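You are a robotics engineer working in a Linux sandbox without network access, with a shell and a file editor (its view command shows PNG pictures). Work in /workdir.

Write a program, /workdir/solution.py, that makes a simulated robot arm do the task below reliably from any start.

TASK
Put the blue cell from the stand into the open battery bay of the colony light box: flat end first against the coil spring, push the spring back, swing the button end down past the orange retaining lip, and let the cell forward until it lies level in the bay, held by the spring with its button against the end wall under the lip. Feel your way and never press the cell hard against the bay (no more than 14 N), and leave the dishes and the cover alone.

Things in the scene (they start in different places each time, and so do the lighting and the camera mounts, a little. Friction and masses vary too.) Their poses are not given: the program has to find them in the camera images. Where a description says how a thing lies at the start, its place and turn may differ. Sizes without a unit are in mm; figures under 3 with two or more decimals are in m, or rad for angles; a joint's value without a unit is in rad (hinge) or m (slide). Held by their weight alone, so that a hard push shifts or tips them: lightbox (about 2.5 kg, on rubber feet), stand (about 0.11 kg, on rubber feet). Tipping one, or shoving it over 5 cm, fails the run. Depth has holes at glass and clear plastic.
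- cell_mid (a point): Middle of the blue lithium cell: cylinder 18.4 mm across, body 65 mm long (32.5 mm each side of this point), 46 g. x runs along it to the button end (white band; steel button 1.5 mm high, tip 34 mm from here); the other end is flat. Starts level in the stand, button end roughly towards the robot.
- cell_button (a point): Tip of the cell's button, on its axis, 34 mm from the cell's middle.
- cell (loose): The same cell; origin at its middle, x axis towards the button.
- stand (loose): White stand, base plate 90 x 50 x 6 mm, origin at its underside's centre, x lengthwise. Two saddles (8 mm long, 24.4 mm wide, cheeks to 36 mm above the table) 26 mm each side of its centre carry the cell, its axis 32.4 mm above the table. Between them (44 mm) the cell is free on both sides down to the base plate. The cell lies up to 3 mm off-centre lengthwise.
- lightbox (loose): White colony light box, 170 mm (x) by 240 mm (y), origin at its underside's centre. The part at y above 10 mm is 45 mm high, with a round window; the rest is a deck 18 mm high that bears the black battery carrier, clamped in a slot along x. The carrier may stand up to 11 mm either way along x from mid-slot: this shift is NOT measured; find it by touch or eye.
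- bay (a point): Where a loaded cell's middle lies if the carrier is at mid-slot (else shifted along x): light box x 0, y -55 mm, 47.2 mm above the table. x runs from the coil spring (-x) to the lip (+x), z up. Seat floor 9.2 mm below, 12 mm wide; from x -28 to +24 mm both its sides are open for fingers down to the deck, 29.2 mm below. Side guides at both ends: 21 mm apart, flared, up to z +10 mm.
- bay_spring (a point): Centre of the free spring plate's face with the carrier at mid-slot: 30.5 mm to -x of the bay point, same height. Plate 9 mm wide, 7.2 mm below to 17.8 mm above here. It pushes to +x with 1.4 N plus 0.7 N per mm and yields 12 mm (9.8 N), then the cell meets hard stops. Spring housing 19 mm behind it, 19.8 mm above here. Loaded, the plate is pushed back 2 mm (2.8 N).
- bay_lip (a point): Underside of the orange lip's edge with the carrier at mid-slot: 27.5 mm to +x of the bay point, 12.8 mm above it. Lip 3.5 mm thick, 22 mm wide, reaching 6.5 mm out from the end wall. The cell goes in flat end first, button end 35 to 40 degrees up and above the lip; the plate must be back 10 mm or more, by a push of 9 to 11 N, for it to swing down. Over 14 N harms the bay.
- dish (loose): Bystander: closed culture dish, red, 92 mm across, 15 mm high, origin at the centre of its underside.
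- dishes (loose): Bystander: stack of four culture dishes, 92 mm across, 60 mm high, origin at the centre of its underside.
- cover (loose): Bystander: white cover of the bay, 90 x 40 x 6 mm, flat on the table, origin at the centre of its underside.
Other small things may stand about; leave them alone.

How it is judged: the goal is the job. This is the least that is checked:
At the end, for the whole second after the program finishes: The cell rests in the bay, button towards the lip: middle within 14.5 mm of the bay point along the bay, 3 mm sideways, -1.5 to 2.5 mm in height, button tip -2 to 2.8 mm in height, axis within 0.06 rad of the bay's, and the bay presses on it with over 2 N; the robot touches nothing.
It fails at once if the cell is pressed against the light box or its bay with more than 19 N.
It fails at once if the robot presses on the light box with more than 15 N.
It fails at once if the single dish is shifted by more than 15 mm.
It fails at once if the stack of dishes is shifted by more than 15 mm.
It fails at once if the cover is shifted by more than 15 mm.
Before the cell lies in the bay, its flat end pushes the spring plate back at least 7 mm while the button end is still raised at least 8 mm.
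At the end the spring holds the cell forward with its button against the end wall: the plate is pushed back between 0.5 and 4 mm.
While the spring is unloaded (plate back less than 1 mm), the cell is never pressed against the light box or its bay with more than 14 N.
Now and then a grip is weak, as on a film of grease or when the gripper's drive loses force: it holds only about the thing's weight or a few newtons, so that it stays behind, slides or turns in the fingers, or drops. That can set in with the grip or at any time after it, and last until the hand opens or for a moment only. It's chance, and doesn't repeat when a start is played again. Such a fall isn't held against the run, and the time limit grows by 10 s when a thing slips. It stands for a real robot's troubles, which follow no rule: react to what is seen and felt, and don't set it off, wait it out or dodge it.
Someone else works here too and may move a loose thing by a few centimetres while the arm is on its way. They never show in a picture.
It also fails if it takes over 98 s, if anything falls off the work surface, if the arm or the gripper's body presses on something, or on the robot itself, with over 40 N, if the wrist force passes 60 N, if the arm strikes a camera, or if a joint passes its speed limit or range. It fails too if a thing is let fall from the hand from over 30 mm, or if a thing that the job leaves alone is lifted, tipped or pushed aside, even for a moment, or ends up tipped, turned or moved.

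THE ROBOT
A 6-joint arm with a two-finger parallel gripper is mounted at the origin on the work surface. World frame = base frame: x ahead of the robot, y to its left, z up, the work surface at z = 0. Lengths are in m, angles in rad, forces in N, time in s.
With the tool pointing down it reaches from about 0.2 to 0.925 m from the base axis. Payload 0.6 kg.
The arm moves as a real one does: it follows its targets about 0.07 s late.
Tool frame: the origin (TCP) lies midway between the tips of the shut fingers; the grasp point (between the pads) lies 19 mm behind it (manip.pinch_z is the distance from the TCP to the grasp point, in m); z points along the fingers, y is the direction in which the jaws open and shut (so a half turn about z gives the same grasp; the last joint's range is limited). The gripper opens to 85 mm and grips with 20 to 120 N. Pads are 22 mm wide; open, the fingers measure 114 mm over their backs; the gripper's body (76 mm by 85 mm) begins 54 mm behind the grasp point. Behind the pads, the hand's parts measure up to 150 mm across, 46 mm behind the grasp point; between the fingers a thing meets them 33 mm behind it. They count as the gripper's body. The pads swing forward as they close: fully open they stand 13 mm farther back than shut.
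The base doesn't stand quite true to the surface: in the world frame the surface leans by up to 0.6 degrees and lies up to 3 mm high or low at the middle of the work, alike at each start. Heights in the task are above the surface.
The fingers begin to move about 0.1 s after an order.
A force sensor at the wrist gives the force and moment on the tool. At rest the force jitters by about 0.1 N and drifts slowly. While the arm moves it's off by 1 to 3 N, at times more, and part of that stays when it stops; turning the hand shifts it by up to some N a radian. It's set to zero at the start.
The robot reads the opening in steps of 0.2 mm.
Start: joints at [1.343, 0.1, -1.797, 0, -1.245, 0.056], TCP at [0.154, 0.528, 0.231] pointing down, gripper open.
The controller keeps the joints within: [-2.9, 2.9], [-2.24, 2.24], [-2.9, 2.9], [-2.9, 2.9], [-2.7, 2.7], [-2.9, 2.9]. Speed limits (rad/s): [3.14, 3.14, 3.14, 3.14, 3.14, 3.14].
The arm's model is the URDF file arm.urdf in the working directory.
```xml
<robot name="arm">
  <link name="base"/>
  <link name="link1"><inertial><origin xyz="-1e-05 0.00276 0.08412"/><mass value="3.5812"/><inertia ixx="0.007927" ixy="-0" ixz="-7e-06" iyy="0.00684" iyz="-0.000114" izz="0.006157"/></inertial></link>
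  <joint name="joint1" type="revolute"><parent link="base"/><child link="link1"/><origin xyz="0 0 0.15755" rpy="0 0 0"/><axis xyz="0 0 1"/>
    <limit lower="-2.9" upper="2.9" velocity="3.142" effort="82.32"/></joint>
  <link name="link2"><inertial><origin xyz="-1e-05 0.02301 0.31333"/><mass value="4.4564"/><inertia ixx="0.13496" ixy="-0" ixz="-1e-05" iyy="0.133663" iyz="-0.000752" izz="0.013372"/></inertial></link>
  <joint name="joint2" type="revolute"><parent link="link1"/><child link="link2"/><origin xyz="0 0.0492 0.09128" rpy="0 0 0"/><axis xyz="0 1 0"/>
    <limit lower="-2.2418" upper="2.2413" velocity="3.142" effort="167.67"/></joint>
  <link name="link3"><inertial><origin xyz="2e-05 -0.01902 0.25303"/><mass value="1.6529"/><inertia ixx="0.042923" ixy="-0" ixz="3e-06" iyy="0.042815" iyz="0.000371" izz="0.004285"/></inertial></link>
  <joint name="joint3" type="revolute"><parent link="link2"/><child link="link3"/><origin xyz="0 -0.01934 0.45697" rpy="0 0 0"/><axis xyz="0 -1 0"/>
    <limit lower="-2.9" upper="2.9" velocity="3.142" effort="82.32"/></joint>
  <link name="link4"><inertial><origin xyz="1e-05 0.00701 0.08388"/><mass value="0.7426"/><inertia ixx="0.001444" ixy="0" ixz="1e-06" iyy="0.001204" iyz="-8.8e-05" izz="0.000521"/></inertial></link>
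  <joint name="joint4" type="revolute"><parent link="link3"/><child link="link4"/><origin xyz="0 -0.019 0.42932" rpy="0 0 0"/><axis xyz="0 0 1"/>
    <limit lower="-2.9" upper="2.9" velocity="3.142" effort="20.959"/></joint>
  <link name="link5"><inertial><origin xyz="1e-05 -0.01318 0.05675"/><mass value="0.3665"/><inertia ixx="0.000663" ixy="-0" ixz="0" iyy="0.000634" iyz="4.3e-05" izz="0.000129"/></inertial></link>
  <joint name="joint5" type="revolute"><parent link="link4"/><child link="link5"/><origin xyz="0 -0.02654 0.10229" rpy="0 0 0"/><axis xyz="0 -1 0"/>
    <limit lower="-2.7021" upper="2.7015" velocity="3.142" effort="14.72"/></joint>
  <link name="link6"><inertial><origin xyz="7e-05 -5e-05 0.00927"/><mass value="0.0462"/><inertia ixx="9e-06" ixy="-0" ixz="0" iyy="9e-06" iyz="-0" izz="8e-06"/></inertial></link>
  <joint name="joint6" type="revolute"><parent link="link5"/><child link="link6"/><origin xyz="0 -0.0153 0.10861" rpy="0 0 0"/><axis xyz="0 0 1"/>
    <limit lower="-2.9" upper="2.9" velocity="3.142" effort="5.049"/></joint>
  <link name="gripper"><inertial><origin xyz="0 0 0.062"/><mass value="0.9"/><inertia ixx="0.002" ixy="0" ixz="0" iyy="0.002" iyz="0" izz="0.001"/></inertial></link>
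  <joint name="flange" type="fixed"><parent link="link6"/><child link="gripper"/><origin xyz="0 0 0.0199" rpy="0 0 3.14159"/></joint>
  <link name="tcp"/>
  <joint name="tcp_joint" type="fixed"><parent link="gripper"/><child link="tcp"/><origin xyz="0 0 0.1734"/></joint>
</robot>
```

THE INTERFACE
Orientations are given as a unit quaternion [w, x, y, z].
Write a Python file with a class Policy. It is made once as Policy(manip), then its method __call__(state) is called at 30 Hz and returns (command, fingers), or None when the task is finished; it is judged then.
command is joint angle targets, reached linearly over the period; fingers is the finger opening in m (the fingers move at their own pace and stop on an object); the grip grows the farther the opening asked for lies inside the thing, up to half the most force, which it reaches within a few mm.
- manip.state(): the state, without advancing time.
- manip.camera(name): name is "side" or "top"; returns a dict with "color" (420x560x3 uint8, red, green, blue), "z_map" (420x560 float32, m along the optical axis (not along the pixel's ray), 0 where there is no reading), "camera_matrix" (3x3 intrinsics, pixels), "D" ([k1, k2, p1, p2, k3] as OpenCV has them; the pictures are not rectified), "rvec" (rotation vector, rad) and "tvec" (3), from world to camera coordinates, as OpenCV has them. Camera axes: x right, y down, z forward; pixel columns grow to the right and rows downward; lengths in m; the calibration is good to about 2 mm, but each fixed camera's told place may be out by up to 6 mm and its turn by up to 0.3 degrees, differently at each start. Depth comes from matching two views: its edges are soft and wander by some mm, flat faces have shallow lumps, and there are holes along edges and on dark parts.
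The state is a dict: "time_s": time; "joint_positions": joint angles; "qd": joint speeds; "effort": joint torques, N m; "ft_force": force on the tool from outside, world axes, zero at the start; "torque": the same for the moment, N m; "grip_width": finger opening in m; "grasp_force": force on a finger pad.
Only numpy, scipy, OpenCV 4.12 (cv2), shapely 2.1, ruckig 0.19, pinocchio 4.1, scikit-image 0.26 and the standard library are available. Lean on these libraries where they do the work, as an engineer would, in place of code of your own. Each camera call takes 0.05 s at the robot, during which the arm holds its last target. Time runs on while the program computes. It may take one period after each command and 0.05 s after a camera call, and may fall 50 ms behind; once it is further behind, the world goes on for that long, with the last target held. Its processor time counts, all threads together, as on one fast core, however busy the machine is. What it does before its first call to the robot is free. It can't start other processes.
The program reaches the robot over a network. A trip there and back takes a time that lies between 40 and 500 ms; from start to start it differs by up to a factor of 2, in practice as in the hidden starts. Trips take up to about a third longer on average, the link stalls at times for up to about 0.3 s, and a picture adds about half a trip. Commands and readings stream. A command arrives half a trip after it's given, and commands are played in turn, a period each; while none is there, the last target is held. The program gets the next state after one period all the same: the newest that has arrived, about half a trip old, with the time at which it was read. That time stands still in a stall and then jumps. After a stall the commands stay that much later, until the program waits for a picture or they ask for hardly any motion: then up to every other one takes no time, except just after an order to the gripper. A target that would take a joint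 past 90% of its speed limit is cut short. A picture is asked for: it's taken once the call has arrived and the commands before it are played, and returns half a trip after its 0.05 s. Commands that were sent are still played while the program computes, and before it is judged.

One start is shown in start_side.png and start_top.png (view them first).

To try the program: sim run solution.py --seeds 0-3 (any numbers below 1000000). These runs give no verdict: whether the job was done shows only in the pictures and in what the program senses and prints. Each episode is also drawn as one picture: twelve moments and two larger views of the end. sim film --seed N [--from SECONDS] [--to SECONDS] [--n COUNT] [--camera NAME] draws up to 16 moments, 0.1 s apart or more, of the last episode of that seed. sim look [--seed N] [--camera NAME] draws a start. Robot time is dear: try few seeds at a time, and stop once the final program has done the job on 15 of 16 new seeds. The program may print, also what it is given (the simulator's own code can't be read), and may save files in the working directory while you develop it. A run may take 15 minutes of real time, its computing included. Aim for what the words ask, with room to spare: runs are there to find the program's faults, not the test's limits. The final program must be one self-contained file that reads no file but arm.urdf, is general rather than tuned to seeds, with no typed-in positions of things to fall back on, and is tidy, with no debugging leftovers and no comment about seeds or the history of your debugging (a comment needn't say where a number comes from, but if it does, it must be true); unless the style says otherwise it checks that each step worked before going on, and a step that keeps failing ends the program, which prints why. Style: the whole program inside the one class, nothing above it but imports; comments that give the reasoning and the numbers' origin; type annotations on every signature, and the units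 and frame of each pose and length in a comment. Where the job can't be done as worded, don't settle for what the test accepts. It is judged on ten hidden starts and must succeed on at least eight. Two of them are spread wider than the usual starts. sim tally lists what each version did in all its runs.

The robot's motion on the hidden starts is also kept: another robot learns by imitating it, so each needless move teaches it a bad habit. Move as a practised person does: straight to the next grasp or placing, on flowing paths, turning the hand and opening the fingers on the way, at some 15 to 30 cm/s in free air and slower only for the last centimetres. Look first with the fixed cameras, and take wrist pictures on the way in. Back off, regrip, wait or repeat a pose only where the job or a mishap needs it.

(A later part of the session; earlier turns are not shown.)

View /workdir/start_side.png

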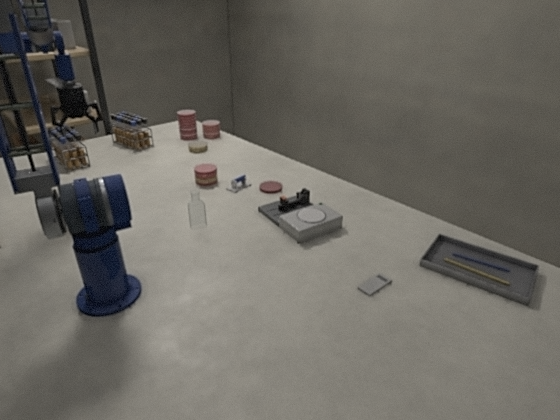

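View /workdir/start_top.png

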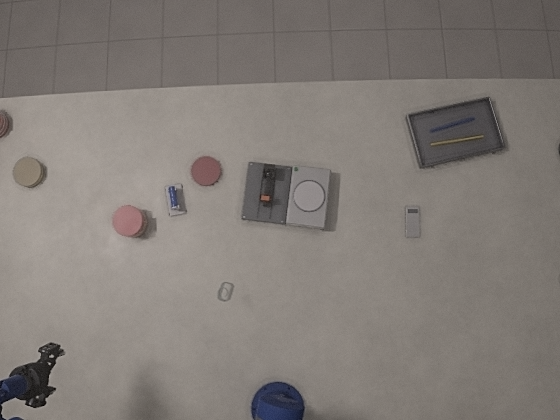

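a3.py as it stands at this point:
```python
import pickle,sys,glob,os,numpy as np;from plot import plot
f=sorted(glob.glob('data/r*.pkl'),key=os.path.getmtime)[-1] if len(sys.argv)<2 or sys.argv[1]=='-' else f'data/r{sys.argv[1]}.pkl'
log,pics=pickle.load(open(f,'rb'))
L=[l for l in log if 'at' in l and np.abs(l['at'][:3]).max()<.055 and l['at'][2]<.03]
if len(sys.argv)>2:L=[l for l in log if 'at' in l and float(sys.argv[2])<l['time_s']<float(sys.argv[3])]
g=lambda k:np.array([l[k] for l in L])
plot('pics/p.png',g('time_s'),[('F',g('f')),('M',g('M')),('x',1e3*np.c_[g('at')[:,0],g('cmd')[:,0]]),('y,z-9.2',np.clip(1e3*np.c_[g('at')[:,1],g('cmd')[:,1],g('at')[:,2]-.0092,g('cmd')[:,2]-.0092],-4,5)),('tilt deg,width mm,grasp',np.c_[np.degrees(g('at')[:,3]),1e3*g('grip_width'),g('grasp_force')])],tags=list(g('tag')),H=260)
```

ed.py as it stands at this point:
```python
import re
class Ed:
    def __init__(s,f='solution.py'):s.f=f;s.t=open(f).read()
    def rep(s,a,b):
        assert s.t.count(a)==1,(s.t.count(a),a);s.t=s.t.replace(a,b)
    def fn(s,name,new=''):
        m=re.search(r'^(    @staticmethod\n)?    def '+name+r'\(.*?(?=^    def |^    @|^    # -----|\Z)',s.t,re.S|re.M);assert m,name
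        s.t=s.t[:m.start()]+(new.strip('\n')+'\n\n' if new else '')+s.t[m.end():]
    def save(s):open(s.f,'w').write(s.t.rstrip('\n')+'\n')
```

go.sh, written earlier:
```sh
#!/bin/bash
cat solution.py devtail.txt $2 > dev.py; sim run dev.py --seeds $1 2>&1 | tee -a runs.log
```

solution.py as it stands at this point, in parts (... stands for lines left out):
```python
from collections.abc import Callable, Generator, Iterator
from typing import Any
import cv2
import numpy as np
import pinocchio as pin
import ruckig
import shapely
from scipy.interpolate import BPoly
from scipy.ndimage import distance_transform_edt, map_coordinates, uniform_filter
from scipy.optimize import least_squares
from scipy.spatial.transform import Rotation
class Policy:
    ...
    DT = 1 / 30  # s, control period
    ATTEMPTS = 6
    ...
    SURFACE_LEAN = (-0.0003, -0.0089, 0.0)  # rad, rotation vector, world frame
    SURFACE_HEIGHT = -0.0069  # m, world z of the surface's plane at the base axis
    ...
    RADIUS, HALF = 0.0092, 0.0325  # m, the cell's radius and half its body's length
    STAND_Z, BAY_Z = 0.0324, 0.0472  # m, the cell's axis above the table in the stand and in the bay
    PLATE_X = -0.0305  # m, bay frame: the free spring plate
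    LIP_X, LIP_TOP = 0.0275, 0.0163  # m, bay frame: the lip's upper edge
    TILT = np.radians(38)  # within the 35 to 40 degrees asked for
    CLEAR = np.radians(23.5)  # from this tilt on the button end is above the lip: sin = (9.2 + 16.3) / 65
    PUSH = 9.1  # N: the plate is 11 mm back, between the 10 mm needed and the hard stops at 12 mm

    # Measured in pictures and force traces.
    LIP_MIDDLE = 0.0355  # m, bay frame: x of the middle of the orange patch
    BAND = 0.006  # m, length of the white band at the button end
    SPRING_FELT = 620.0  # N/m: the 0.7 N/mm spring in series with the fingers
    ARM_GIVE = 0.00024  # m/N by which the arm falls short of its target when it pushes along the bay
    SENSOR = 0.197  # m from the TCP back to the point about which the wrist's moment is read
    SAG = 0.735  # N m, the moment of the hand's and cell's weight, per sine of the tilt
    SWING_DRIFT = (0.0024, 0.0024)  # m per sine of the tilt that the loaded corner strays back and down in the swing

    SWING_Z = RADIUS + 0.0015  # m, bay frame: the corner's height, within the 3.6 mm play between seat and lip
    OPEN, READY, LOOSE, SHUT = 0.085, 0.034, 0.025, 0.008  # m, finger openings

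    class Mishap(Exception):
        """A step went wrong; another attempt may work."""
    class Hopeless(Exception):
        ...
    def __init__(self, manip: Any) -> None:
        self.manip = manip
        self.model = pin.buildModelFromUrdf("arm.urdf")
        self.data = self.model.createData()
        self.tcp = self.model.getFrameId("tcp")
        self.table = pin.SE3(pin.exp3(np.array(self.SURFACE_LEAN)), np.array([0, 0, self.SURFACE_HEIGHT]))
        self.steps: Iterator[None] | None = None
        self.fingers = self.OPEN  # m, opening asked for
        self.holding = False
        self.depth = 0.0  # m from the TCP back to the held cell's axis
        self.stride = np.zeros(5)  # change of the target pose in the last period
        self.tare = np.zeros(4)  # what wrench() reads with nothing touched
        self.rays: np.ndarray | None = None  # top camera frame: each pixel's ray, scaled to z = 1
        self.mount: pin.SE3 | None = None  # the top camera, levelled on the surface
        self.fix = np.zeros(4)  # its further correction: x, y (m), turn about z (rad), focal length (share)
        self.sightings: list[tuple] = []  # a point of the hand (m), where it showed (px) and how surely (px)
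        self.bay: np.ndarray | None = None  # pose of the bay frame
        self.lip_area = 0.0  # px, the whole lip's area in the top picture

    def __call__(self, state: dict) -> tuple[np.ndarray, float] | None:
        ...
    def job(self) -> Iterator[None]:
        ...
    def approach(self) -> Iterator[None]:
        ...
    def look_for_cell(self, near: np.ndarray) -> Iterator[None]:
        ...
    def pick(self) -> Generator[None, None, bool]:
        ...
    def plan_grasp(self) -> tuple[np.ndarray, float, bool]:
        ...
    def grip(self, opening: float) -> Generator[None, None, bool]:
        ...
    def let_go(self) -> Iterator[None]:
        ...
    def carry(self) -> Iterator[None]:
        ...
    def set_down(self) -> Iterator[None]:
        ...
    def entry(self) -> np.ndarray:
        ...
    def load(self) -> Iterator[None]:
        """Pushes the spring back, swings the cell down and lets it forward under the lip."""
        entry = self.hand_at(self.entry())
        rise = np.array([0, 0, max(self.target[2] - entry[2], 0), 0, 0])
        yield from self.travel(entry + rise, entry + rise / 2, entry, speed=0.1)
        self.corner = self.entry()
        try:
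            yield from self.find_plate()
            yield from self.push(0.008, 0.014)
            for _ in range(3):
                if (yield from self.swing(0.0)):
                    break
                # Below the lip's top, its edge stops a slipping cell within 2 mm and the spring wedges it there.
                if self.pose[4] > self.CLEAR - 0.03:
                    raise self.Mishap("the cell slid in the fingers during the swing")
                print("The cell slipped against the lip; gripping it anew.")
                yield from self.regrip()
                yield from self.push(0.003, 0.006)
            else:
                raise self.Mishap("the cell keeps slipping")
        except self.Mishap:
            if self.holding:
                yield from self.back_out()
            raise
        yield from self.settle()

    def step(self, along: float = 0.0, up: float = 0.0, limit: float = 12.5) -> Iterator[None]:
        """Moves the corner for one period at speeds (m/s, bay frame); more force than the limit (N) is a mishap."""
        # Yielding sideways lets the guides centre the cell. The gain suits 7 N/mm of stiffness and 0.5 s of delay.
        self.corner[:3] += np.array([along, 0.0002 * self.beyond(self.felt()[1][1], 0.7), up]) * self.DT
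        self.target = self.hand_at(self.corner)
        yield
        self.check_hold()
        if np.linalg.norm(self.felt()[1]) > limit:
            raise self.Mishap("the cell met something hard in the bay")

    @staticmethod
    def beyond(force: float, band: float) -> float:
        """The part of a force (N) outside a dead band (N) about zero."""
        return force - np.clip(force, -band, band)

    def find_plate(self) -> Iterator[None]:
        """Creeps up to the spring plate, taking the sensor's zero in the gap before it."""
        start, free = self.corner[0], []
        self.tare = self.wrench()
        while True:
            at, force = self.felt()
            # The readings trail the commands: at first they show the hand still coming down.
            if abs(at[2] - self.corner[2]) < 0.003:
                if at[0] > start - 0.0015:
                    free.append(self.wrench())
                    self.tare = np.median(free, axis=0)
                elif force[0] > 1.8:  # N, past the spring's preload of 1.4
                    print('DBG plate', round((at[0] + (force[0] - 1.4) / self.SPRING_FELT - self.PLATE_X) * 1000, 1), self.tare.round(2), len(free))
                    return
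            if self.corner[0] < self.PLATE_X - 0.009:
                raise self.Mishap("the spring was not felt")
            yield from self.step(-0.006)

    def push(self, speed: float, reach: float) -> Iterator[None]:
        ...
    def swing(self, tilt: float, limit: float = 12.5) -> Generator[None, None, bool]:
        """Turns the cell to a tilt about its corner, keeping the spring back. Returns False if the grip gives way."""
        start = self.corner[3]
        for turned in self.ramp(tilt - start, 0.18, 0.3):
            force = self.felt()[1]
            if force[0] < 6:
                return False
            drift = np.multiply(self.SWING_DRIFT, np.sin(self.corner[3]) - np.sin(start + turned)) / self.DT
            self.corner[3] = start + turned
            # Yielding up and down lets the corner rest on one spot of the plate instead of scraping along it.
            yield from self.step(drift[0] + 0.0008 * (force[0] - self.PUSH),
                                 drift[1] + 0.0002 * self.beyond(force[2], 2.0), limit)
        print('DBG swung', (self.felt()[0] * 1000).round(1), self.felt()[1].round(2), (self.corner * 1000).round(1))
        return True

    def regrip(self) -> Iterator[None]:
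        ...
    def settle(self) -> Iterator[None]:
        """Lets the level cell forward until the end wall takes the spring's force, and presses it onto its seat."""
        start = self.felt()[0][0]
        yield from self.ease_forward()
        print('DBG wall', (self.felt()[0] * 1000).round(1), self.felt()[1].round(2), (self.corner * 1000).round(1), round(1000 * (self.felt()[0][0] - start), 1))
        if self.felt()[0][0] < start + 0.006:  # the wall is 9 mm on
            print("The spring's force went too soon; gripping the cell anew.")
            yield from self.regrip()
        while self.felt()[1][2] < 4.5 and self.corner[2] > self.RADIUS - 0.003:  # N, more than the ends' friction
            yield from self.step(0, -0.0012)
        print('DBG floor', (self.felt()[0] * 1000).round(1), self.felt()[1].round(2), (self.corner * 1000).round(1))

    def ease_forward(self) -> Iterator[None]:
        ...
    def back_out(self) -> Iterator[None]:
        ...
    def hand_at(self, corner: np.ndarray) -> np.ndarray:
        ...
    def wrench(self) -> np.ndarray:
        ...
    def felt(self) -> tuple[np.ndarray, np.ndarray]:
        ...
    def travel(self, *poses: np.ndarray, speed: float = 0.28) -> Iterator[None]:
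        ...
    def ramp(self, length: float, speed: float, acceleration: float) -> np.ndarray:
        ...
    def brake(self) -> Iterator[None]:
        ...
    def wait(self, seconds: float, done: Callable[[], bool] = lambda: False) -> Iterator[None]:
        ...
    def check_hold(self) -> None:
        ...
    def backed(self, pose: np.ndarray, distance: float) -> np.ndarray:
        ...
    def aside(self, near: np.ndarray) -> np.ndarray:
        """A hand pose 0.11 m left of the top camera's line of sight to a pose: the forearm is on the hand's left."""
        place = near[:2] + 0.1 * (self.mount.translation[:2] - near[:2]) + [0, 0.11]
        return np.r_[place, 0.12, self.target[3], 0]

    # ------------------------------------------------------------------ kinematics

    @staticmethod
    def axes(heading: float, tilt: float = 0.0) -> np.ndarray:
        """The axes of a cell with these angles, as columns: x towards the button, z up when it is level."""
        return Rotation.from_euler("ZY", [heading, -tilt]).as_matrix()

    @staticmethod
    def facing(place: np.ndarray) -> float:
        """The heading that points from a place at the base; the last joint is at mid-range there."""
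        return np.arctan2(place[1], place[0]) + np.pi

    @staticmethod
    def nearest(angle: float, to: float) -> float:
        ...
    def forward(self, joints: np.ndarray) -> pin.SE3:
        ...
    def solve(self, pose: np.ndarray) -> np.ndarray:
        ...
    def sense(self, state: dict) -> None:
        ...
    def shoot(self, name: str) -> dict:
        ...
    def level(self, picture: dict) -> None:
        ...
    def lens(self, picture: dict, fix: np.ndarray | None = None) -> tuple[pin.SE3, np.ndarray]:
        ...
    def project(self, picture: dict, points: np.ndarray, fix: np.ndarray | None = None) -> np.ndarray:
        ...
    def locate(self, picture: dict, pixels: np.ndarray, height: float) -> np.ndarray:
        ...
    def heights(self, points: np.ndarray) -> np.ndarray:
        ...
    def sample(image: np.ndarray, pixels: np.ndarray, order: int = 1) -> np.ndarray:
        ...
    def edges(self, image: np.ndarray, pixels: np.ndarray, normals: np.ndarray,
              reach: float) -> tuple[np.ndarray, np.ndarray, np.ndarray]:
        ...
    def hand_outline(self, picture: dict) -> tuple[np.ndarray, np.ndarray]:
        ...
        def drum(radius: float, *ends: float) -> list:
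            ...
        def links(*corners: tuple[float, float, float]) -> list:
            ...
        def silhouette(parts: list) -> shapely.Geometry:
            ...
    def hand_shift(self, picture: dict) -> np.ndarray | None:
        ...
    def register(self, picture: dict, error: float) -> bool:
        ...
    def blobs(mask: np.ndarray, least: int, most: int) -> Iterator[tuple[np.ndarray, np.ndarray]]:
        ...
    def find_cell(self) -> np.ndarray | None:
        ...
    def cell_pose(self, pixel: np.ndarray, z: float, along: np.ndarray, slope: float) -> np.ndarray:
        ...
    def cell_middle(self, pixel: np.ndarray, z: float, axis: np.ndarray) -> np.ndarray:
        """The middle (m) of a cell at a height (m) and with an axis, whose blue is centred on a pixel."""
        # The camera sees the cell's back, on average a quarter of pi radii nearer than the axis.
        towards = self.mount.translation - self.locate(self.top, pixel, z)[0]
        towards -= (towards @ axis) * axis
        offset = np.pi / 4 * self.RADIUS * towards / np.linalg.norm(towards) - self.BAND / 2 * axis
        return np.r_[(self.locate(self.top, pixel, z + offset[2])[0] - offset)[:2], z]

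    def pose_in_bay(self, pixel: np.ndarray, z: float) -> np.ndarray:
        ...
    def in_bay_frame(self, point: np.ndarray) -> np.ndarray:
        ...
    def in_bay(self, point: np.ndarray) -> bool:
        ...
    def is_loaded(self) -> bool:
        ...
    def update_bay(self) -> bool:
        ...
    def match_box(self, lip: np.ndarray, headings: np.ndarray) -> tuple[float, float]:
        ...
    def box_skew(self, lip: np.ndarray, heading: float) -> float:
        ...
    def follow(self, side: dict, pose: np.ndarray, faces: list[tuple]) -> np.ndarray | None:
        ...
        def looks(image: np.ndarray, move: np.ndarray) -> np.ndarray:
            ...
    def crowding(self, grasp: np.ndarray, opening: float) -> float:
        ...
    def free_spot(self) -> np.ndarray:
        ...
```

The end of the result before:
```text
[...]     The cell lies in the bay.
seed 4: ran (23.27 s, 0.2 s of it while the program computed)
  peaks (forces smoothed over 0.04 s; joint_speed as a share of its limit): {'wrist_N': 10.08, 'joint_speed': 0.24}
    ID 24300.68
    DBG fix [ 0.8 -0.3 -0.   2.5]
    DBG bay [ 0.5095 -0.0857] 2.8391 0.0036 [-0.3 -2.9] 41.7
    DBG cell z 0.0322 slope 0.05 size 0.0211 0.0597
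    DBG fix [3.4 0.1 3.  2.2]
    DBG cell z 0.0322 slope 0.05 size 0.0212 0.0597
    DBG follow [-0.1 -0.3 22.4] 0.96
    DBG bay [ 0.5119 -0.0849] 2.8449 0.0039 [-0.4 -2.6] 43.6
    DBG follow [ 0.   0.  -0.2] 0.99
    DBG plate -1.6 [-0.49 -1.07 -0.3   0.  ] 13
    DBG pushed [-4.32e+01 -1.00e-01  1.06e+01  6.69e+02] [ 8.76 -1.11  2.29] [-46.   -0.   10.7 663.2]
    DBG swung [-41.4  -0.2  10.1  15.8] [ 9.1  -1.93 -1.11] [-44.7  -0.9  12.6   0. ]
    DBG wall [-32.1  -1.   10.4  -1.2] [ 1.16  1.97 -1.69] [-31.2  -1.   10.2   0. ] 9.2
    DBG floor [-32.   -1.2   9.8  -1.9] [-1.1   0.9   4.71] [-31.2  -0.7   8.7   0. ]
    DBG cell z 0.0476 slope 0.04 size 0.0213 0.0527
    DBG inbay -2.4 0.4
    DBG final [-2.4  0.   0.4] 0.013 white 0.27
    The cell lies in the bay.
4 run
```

```bash
cd /workdir; python3 a3.py 24301.15 13.5 27; cp pics/p.png pics/pa.png; python3 a3.py 24300.71 8 21; ls -t pics | head
```

View /workdir/pics/pa.png

View /workdir/pics/p.png

```text
p.png
pa.png
film_17_4.png
film_17_3.png
film_17_2.png
film_17_1.png
q.png
pb.png
film_13_4.png
film_13_3.png
```

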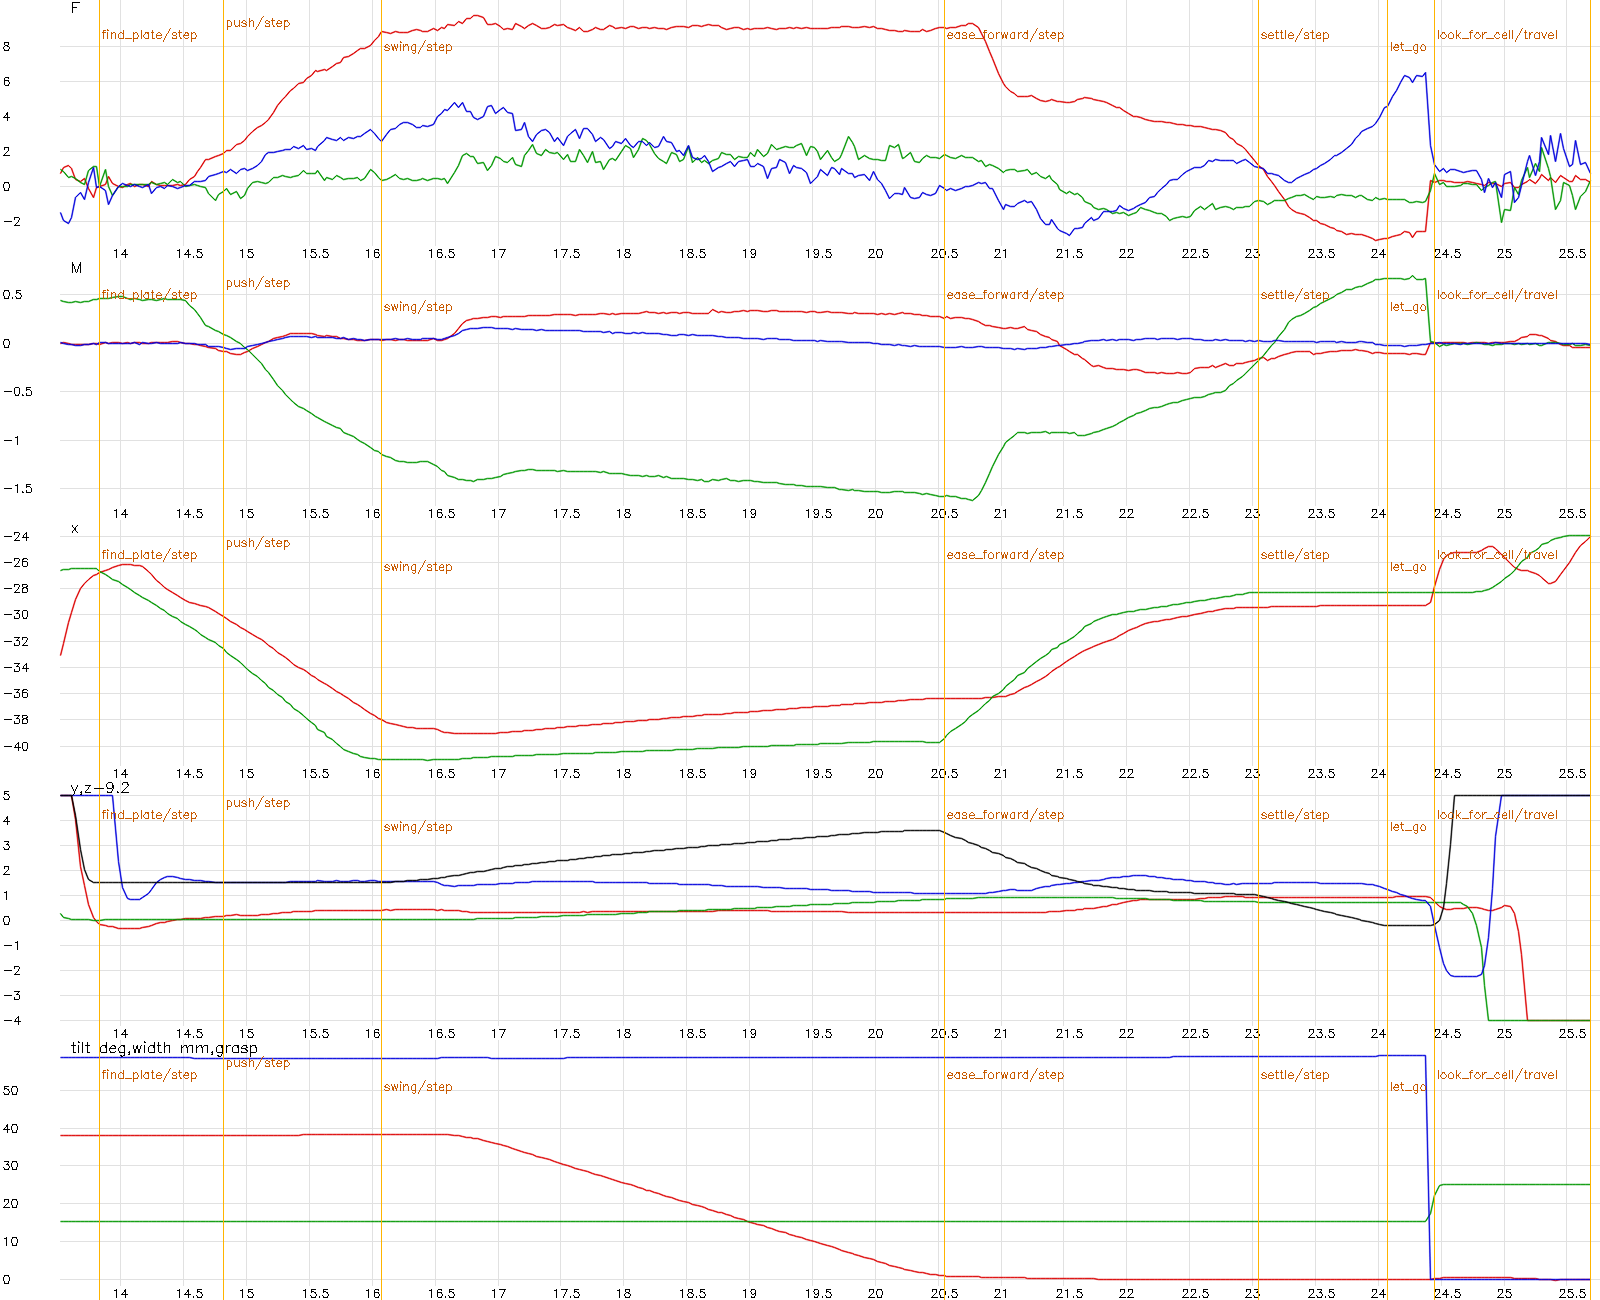

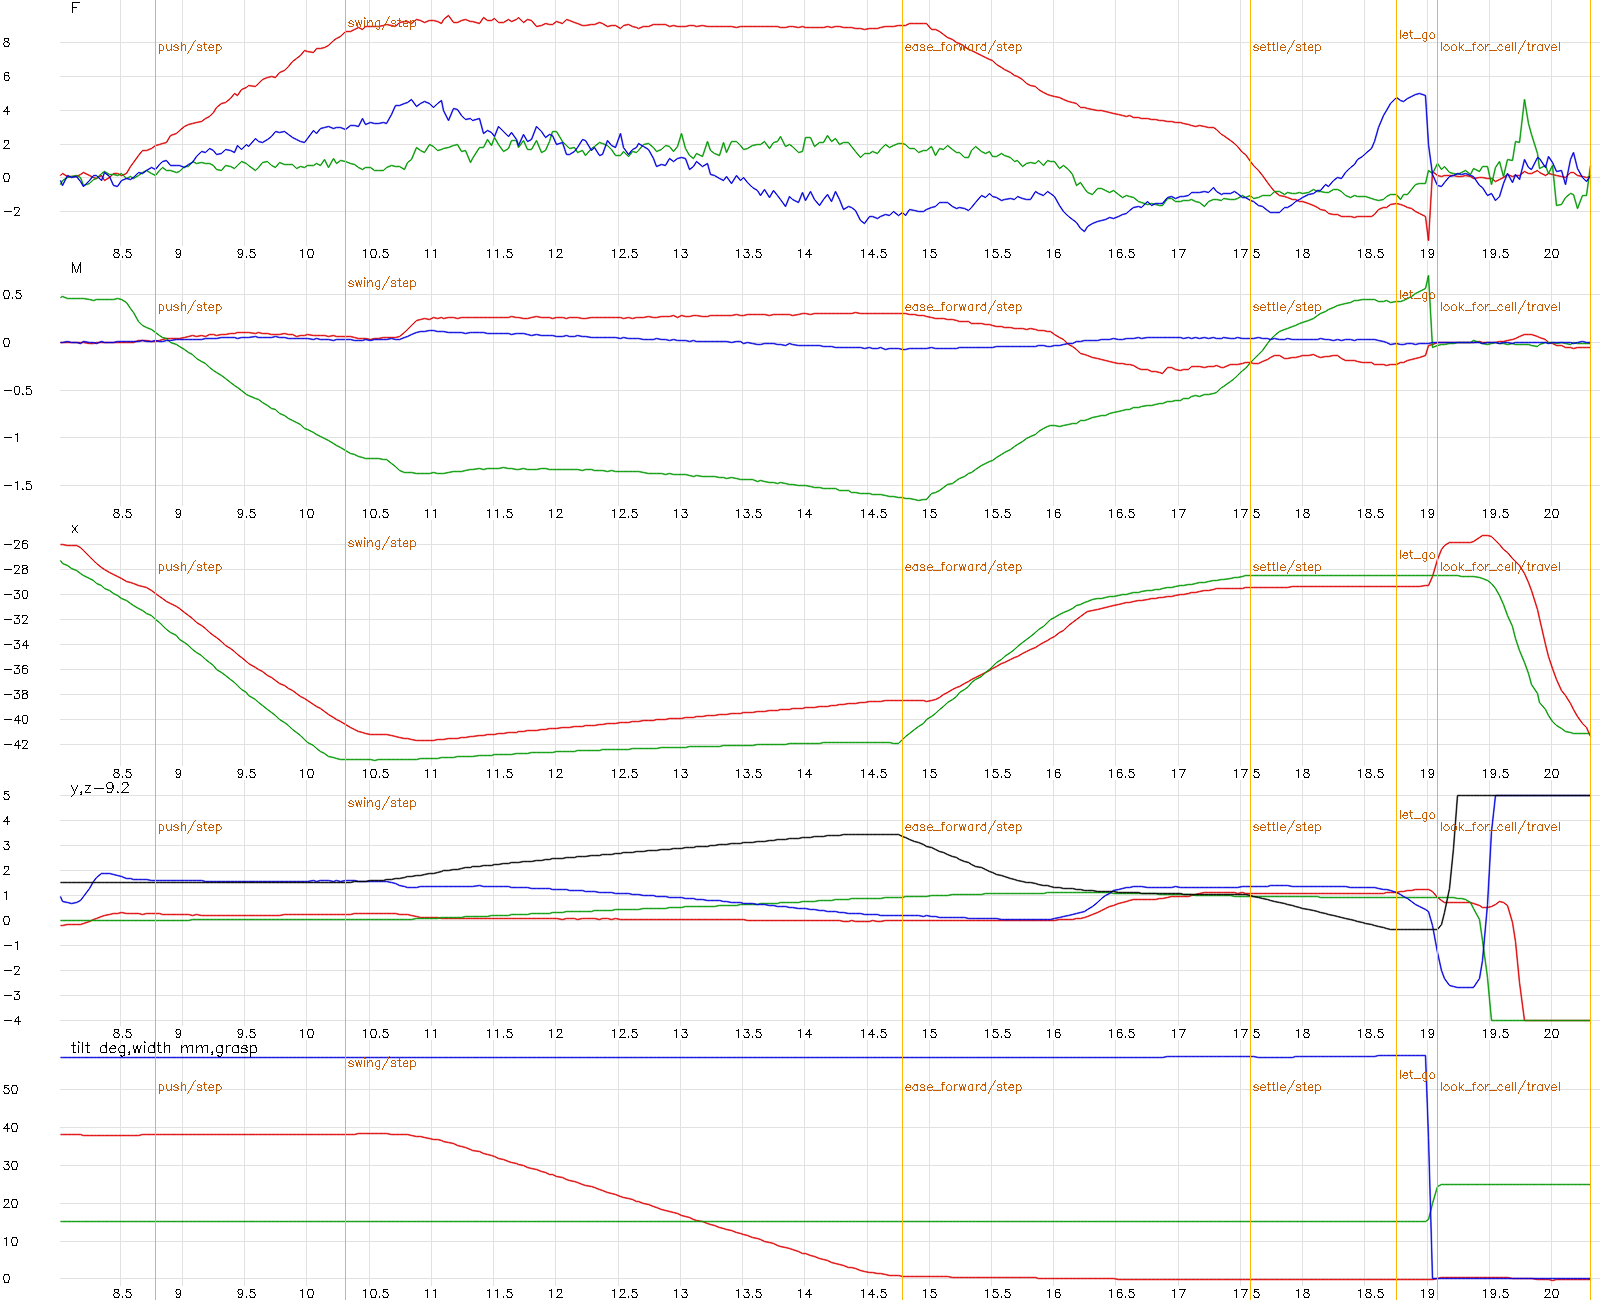

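```bash
cd /workdir; cat > p3.py <<'E'
from ed import Ed
e=Ed()
e.rep('LIP_MIDDLE = 0.0355 ','LIP_MIDDLE = 0.035 ')
e.rep('''    BAND = 0.006  # m, length of the white band at the button end''','''    BLUE_OFFSET = 0.002  # m from the middle of the cell's blue part to its true middle, towards the white band''')
e.rep('self.BAND / 2 * axis','self.BLUE_OFFSET * axis')
e.rep('SWING_DRIFT = (0.0024, 0.0024)','SWING_DRIFT = (0.0018, 0.0022)')
e.rep('''            yield from self.find_plate()
            yield from self.push(0.008, 0.014)''','''            plate = yield from self.find_plate()
            yield from self.push(0.008, 0.014, plate - 0.0115)  # 10.5 mm for the spring and 1 mm for the fingers''')
e.rep('''    def find_plate(self) -> Iterator[None]:
        """Creeps up to the spring plate, taking the sensor's zero in the gap before it."""''','''    def find_plate(self) -> Generator[None, None, float]:
        """Creeps up to the plate, taking the sensor's zero in the gap before it. Returns its x (m, bay frame)."""''')
e.rep('''len(free))
                    return
''','''len(free))
                    return at[0] + (force[0] - 1.4) / self.SPRING_FELT
''')
e.fn('push','''
    def push(self, speed: float, reach: float, past: float = np.inf) -> Iterator[None]:
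        """Pushes the plate back with PUSH and past an x (m, bay frame), at up to a speed (m/s), within a reach (m)."""
        end = self.felt()[0][0] - reach - self.PUSH * self.ARM_GIVE
        foremost = -np.inf
        while True:
            at, force = self.felt()
            # Where the spring's line meets zero force (m, bay frame) stays put as long as the cell is held fast.
            origin = at[0] + force[0] / self.SPRING_FELT
            foremost = max(foremost, origin)
            # A cell that rubs on a side guide needs up to 2 N more for the same travel.
            self.drag = np.clip(self.SPRING_FELT * (origin - past) - self.PUSH, 0, 2.0)
            needed = self.PUSH + self.drag
            if force[0] > needed - 0.5:  # the commands under way add the rest
                print('DBG pushed', (at[:3] * 1000).round(1), force.round(2), (self.corner[:3] * 1000).round(1), 'drag', self.drag.round(1), 'travel', round((past + .0115 - at[0]) * 1000, 1))
                return
            if origin < foremost - 0.004 or self.corner[0] < end:
                raise self.Mishap("the cell slid in the fingers instead of pushing the spring")
            # Aiming from the measured place and force keeps the link's delay out of the loop.
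            goal = origin - needed * (1 / self.SPRING_FELT + self.ARM_GIVE)
            yield from self.step(-np.clip(5 * (self.corner[0] - goal), 0.0007, speed), self.give(force[2], 1.0))
''')
e.rep('''        # Yielding sideways lets the guides centre the cell. The gain suits 7 N/mm of stiffness and 0.5 s of delay.
        self.corner[:3] += np.array([along, 0.0002 * self.beyond(self.felt()[1][1], 0.7), up]) * self.DT''','''        # Yielding sideways lets the guides centre the cell.
        self.corner[:3] += np.array([along, self.give(self.felt()[1][1], 0.7), up]) * self.DT''')
e.fn('beyond','''
    @staticmethod
    def give(force: float, band: float) -> float:
        """The speed (m/s) at which to yield to a force beyond a dead band (N); steady at 7 N/mm and 0.5 s of delay."""
        return 0.0002 * (force - np.clip(force, -band, band))
''')
e.rep('''            # Yielding up and down lets the corner rest on one spot of the plate instead of scraping along it.
            yield from self.step(drift[0] + 0.0008 * (force[0] - self.PUSH),
                                 drift[1] + 0.0002 * self.beyond(force[2], 2.0), limit)''','''            # The spring is ten times softer than the rest, so it takes a quicker correction. Yielding up and down
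            # lets the corner rest on one spot of the plate instead of scraping along it.
            yield from self.step(drift[0] + 4 * self.give(force[0] - self.PUSH, self.drag),
                                 drift[1] + self.give(force[2], 2.0), limit)''')
e.rep('''        while self.felt()[1][2] < 4.5 and self.corner[2] > self.RADIUS - 0.003:  # N, more than the ends' friction
            yield from self.step(0, -0.0012)''','''        # Pressing on neither end keeps their friction under 3 N, so that 4 N is the seat.
        while (force := self.felt()[1])[2] < 4 and self.corner[2] > self.RADIUS - 0.003:
            yield from self.step(2 * self.give(force[0] - 0.5, 0), -0.0012)''')
e.rep('''        self.tare = np.zeros(4)''','''        self.drag = 0.0  # N, friction felt on top of the spring's force
        self.tare = np.zeros(4)''')
e.save()
E
python3 p3.py; cat > probe_y.txt <<'E'

def _settle(s):
    yield from s.ease_forward()
    c=s.corner.copy();res=[]
    for sg in(1,-1):
        while sg*s.felt()[1][1]>-6 and abs(c[1])<.006:
            c[1]+=sg*.0012*s.DT;s.target=s.hand_at(c);yield
        yield from s.wait(.5);a,f=s.felt();res.append(a[1]);print('PROBE',(a[:3]*1e3).round(2),f.round(1))
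    print('PROBE centre',round(np.mean(res)*1e3,2),'gap',round((res[0]-res[1])*1e3,2),'bay',s.bay.round(5))
    c[1]=np.mean(res);s.corner=c
    yield from s.travel(s.hand_at(c),speed=.005);yield from s.wait(.5)
    while (force := s.felt()[1])[2] < 4 and s.corner[2] > s.RADIUS - 0.003:
        yield from s.step(2 * s.give(force[0] - 0.5, 0), -0.0012)
    print('DBG floor', (s.felt()[0] * 1000).round(1), s.felt()[1].round(2))
Policy.settle=_settle
E
./go.sh 5-12 probe_y.txt | grep -v -e 'DBG cell' -e 'DBG fix' -e 'DBG inbay'
```

```text
seed 5: ran (29.72 s, 0.55 s of it while the program computed)
  peaks (forces smoothed over 0.04 s; joint_speed as a share of its limit): {'wrist_N': 10.03, 'joint_speed': 0.31}
    ID 24497.06
    DBG bay [ 0.5698 -0.0748] 2.9871 0.0044 [-1.3  0.3] 40.0
    DBG follow [ 0.1  0.2 -1.3] 1.0
    DBG bay [ 0.5714 -0.0735] 2.9856 0.0046 [-0.6 -0.1] 40.1
    DBG follow [ 0.6 -0.1 -4.8] 0.88
    DBG plate -1.5 [-1.49  0.16 -0.96  0.08] 13
    DBG pushed [-43.7  -0.1  10.7] [ 8.64 -0.46  2.35] [-46.3  -0.   10.8] drag 0.0 travel 11.7
    DBG swung [-42.1  -0.3  10.6  13.8] [ 9.55 -1.81  1.66] [-45.1  -0.8  12.7   0. ]
    PROBE [-32.58   2.38  11.1 ] [-4.2 -6.5 -0. ]
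    PROBE [-32.58   2.38  11.1 ] [-4.2 -6.5  0. ]
    PROBE centre 2.38 gap 0.0 bay [ 0.57143 -0.07347  0.0472   2.9856   0.     ]
    DBG floor [-32.6   2.3  10.7  -0.4] [-1.4  -2.07  4.61]
    DBG final [-0.9  0.   0.7] 0.023 white 0.38
    The cell lies in the bay.
seed 6: ran (35.13 s, 0.34 s of it while the program computed)
  peaks (forces smoothed over 0.04 s; joint_speed as a share of its limit): {'wrist_N': 9.76, 'joint_speed': 0.24}
    ID 24504.72
    DBG bay [ 0.5103 -0.0838] 3.0552 0.0039 [-0.  -0.2] 43.3
    DBG follow [ -0.6  -0.4 -23.3] 0.99
    DBG bay [ 0.5095 -0.0843] 3.0559 0.0039 [-0.1 -0.3] 43.8
    DBG follow [ 0.  -0.1 -0.5] 0.98
    DBG plate 0.4 [ 0.19  1.05 -0.84  0.01] 13
    DBG pushed [-40.9   0.2  10.8] [ 8.65 -0.29  2.71] [-43.7  -0.   11. ] drag 0.0 travel 10.8
    DBG swung [-38.9   0.   10.2  20.2] [9.27 0.09 0.06] [-42.5  -0.   12.8   0. ]
    PROBE [-30.17   3.86  10.81] [-3.8 -6.7  0.1]
    PROBE [-30.18  -0.09  10.7 ] [-4.5  6.3  0.6]
    PROBE centre 1.89 gap 3.95 bay [ 0.5095  -0.08431  0.0472   3.05589  0.     ]
    DBG floor [-30.2   1.2   9.4   1. ] [-1.36 -3.21  4.47]
    DBG final [-2.7  0.   0.2] 0.007 white 0.4
    The cell lies in the bay.
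seed 7: ran (32.99 s, 0.67 s of it while the program computed)
  peaks (forces smoothed over 0.04 s; joint_speed as a share of its limit): {'wrist_N': 9.94, 'joint_speed': 0.32}
    ID 24504.74
    DBG bay [ 0.558  -0.0496] 2.9507 0.0042 [-0.8 -0.1] 39.4
    DBG follow [ 0.3  0.6 -8. ] 1.0
    DBG bay [ 0.5561 -0.0488] 2.951 0.0041 [-0.9 -0.1] 39.6
    DBG follow [ 0.3 -0.2 -2.6] 0.89
    DBG plate 0.6 [ 0.19  0.69 -0.84 -0.  ] 13
    DBG pushed [-41.3  -0.   10.7] [ 8.62 -0.01  2.6 ] [-43.8  -0.   10.9] drag 0.0 travel 11.4
    DBG swung [-39.7  -0.1  10.2  28.4] [ 9.17 -1.74  0.4 ] [-43.   -0.7  12.8   0. ]
    PROBE [-30.13   2.65  11.16] [-3.5 -6.4 -0.1]
    PROBE [-30.04   1.9   10.56] [-5.1  6.5  4.9]
    PROBE centre 2.27 gap 0.75 bay [ 0.5561  -0.04876  0.0472   2.95099  0.     ]
    DBG floor [-30.    2.   10.5  -0.9] [-4.64 -0.1   5.85]
    DBG final [-1.5  0.   0.7] 0.022 white 0.41
    The cell lies in the bay.
seed 8: ran (41.78 s, 0.38 s of it while the program computed)
  peaks (forces smoothed over 0.04 s; joint_speed as a share of its limit): {'wrist_N': 10.04, 'joint_speed': 0.4}; upsets: ['lightbox was moved 16 mm at 7.1 s']
    ID 24504.67
    DBG bay [ 0.4797 -0.0176] 3.3389 0.0037 [-0.  -6.4] 41.1
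    DBG follow [ 0.   0.5 34.8] 0.99
    DBG bay [ 0.4799 -0.0143] 3.3424 0.0039 [-0.  -6.5] 41.5
    DBG follow [ 9.2 12.9 -1.9] 0.98
    DBG plate -1.5 [-0.69 -1.52  0.06 -0.02] 13
    At 12.0 s the cell slid in the fingers instead of pushing the spring.
    DBG leaning [ 7.9  1.4 15.3] 10.3 0.538
    DBG final [ 7.9  1.4 15.3] 0.538 white 0.23
    DBG plate 0.6 [-0.26 -1.38  0.11 -0.01] 18
    DBG pushed [-41.7   0.1  10.8] [ 8.64 -0.09  3.38] [-44.4   0.   11.2] drag 0.0 travel 11.7
    DBG swung [-40.   -0.2  10.4  16.1] [ 9.46  1.33 -0.73] [-43.5   0.5  12.9   0. ]
    PROBE [-30.4    1.14  10.59] [-4.3 -6.7 -1.4]
    PROBE [-30.41  -2.73  11.22] [-4.4  6.7 -1.2]
    PROBE centre -0.8 gap 3.86 bay [ 4.89100e-01 -1.43000e-03  4.72000e-02  3.34244e+00  0.00000e+00]
    DBG floor [-30.5  -1.3   9.7   0.9] [ 0.06 -1.99  4.39]
    DBG final [-2.7  0.  -1. ] 0.0 white 0.32
    The cell lies in the bay.
seed 9: ran (30.62 s, 0.33 s of it while the program computed)
  peaks (forces smoothed over 0.04 s; joint_speed as a share of its limit): {'wrist_N': 10.16, 'joint_speed': 0.37}; upsets: ['lightbox was moved 22 mm at 7.1 s']
    ID 24547.44
    DBG bay [ 0.445  -0.1471] 3.3456 0.004 [-1.7 -0.1] 40.4
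    DBG follow [ -0.1   0.4 -10.5] 1.0
    DBG bay [ 0.4456 -0.1456] 3.3386 0.0039 [-1.6 -0.8] 40.5
    DBG follow [-18.7 -10.7   0.5] 0.83
    DBG plate -0.4 [ 0.7   0.4  -1.01  0.02] 14
    DBG pushed [-42.7   0.   10.7] [8.82 1.31 1.81] [-45.6   0.1  10.9] drag 0.0 travel 11.7
    DBG swung [-41.4  -0.2  10.8  14.7] [9.79 1.06 0.95] [-43.7   0.9  12.5   0. ]
    PROBE [-31.3    3.16  10.99] [-3.7 -6.9 -0.1]
    PROBE [-31.31   2.18  10.81] [-4.1  6.2  0.2]
    PROBE centre 2.67 gap 0.98 bay [ 0.42691 -0.15623  0.0472   3.3386   0.     ]
    DBG floor [-31.3   2.3  10.7  -1.1] [-2.97  0.45  4.17]
    DBG final [-1.3  0.   0.8] 0.024 white 0.51
    The cell lies in the bay.
seed 10: ran (36.5 s, 0.32 s of it while the program computed)
  peaks (forces smoothed over 0.04 s; joint_speed as a share of its limit): {'wrist_N': 10.01, 'joint_speed': 0.26}
    ID 24558.40
    DBG bay [ 0.6199 -0.2086] 2.8919 0.0039 [-1.2 -0.9] 39.6
    DBG follow [-0.2  0.1 -5.2] 0.99
    DBG bay [ 0.6224 -0.2053] 2.891 0.004 [-1.5 -1.1] 40.9
    DBG follow [ 0.1 -0.2 -2.5] 0.96
    DBG plate -1.6 [ 0.11 -0.03 -0.39 -0.01] 13
    DBG pushed [-43.4   0.   10.7] [ 8.66 -0.76  2.23] [-46.   -0.   10.8] drag 0.0 travel 11.3
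    DBG swung [-41.5  -0.   10.6  20.5] [ 9.37 -0.53  1.82] [-44.3  -0.1  12.7   0. ]
    PROBE [-32.74   1.6   10.49] [-5.3 -5.9 -0.8]
    PROBE [-32.75  -0.14  10.91] [-5.   6.6 -1.4]
    PROBE centre 0.73 gap 1.74 bay [ 0.62243 -0.20529  0.0472   2.89101  0.     ]
    DBG floor [-32.9   0.6   9.5   1.8] [ 1.35 -1.9   4.78]
    DBG final [-4.2 -0.  -2.2] 0.0 white 0.32
    The cell lies in the bay.
seed 11: ran (34.18 s, 0.18 s of it while the program computed)
  peaks (forces smoothed over 0.04 s; joint_speed as a share of its limit): {'wrist_N': 9.87, 'joint_speed': 0.27}
    ID 24559.73
    DBG bay [ 0.6152 -0.1651] 2.8087 0.0046 [-0.5 -5.1] 41.3
    DBG follow [-0.4 -0.5 -1. ] 1.0
    DBG bay [ 0.6135 -0.1637] 2.8125 0.0047 [-0.3 -5.2] 41.2
    DBG follow [ 0.1 -0.1 -1.1] 0.99
    DBG plate -0.4 [-0.19  0.15 -0.38  0.01] 13
    DBG pushed [-41.9  -0.   10.7] [8.65 0.11 1.94] [-44.6  -0.   10.9] drag 0.0 travel 11.1
    DBG swung [-40.4  -0.1   9.9  12.1] [ 9.29 -1.75  0.18] [-43.6  -0.6  12.7   0. ]
    PROBE [-30.95   2.08  11.1 ] [-3.7 -6.4 -0.3]
    PROBE [-30.89   1.49  10.94] [-5.5  6.2  1.6]
    PROBE centre 1.79 gap 0.6 bay [ 0.61346 -0.16373  0.0472   2.81248  0.     ]
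    DBG floor [-30.9   1.6  10.8  -1. ] [-3.19 -0.46  4.14]
    DBG final [-2.3  0.   1.8] 0.057 white 0.42
    The cell lies in the bay.
seed 12: ran (30.25 s, 0.25 s of it while the program computed)
  peaks (forces smoothed over 0.04 s; joint_speed as a share of its limit): {'wrist_N': 9.8, 'joint_speed': 0.27}
    ID 24575.40
    DBG bay [0.4515 0.0242] 2.9136 0.004 [ 0.2 -5.1] 40.5
    DBG follow [0.  0.1 4.6] 1.0
    DBG bay [0.4529 0.0272] 2.9157 0.0041 [ 0.1 -3.8] 40.0
    DBG follow [-0.1 -0.1  0.2] 0.99
    DBG plate 0.4 [ 0.2  -0.41 -0.12  0.03] 14
    DBG pushed [-41.6  -0.1  10.7] [ 8.65 -0.7   1.6 ] [-44.6  -0.   10.8] drag 0.0 travel 11.5
    DBG swung [-40.9  -0.3  10.9  14.3] [ 9.58 -2.26  1.14] [-43.4  -1.   12.5   0. ]
    PROBE [-31.08   2.66  11.08] [-2.8 -6.7 -1.3]
    PROBE [-30.97   1.67  10.25] [-5.1  6.1  4. ]
    PROBE centre 2.16 gap 1.0 bay [0.45286 0.02725 0.0472  2.91567 0.     ]
    DBG floor [-31.    1.8  10.2  -0.4] [-4.03  0.57  4.09]
    DBG final [-2.  0. -1.] 0.0 white 0.42
    The cell lies in the bay.
8 run
```

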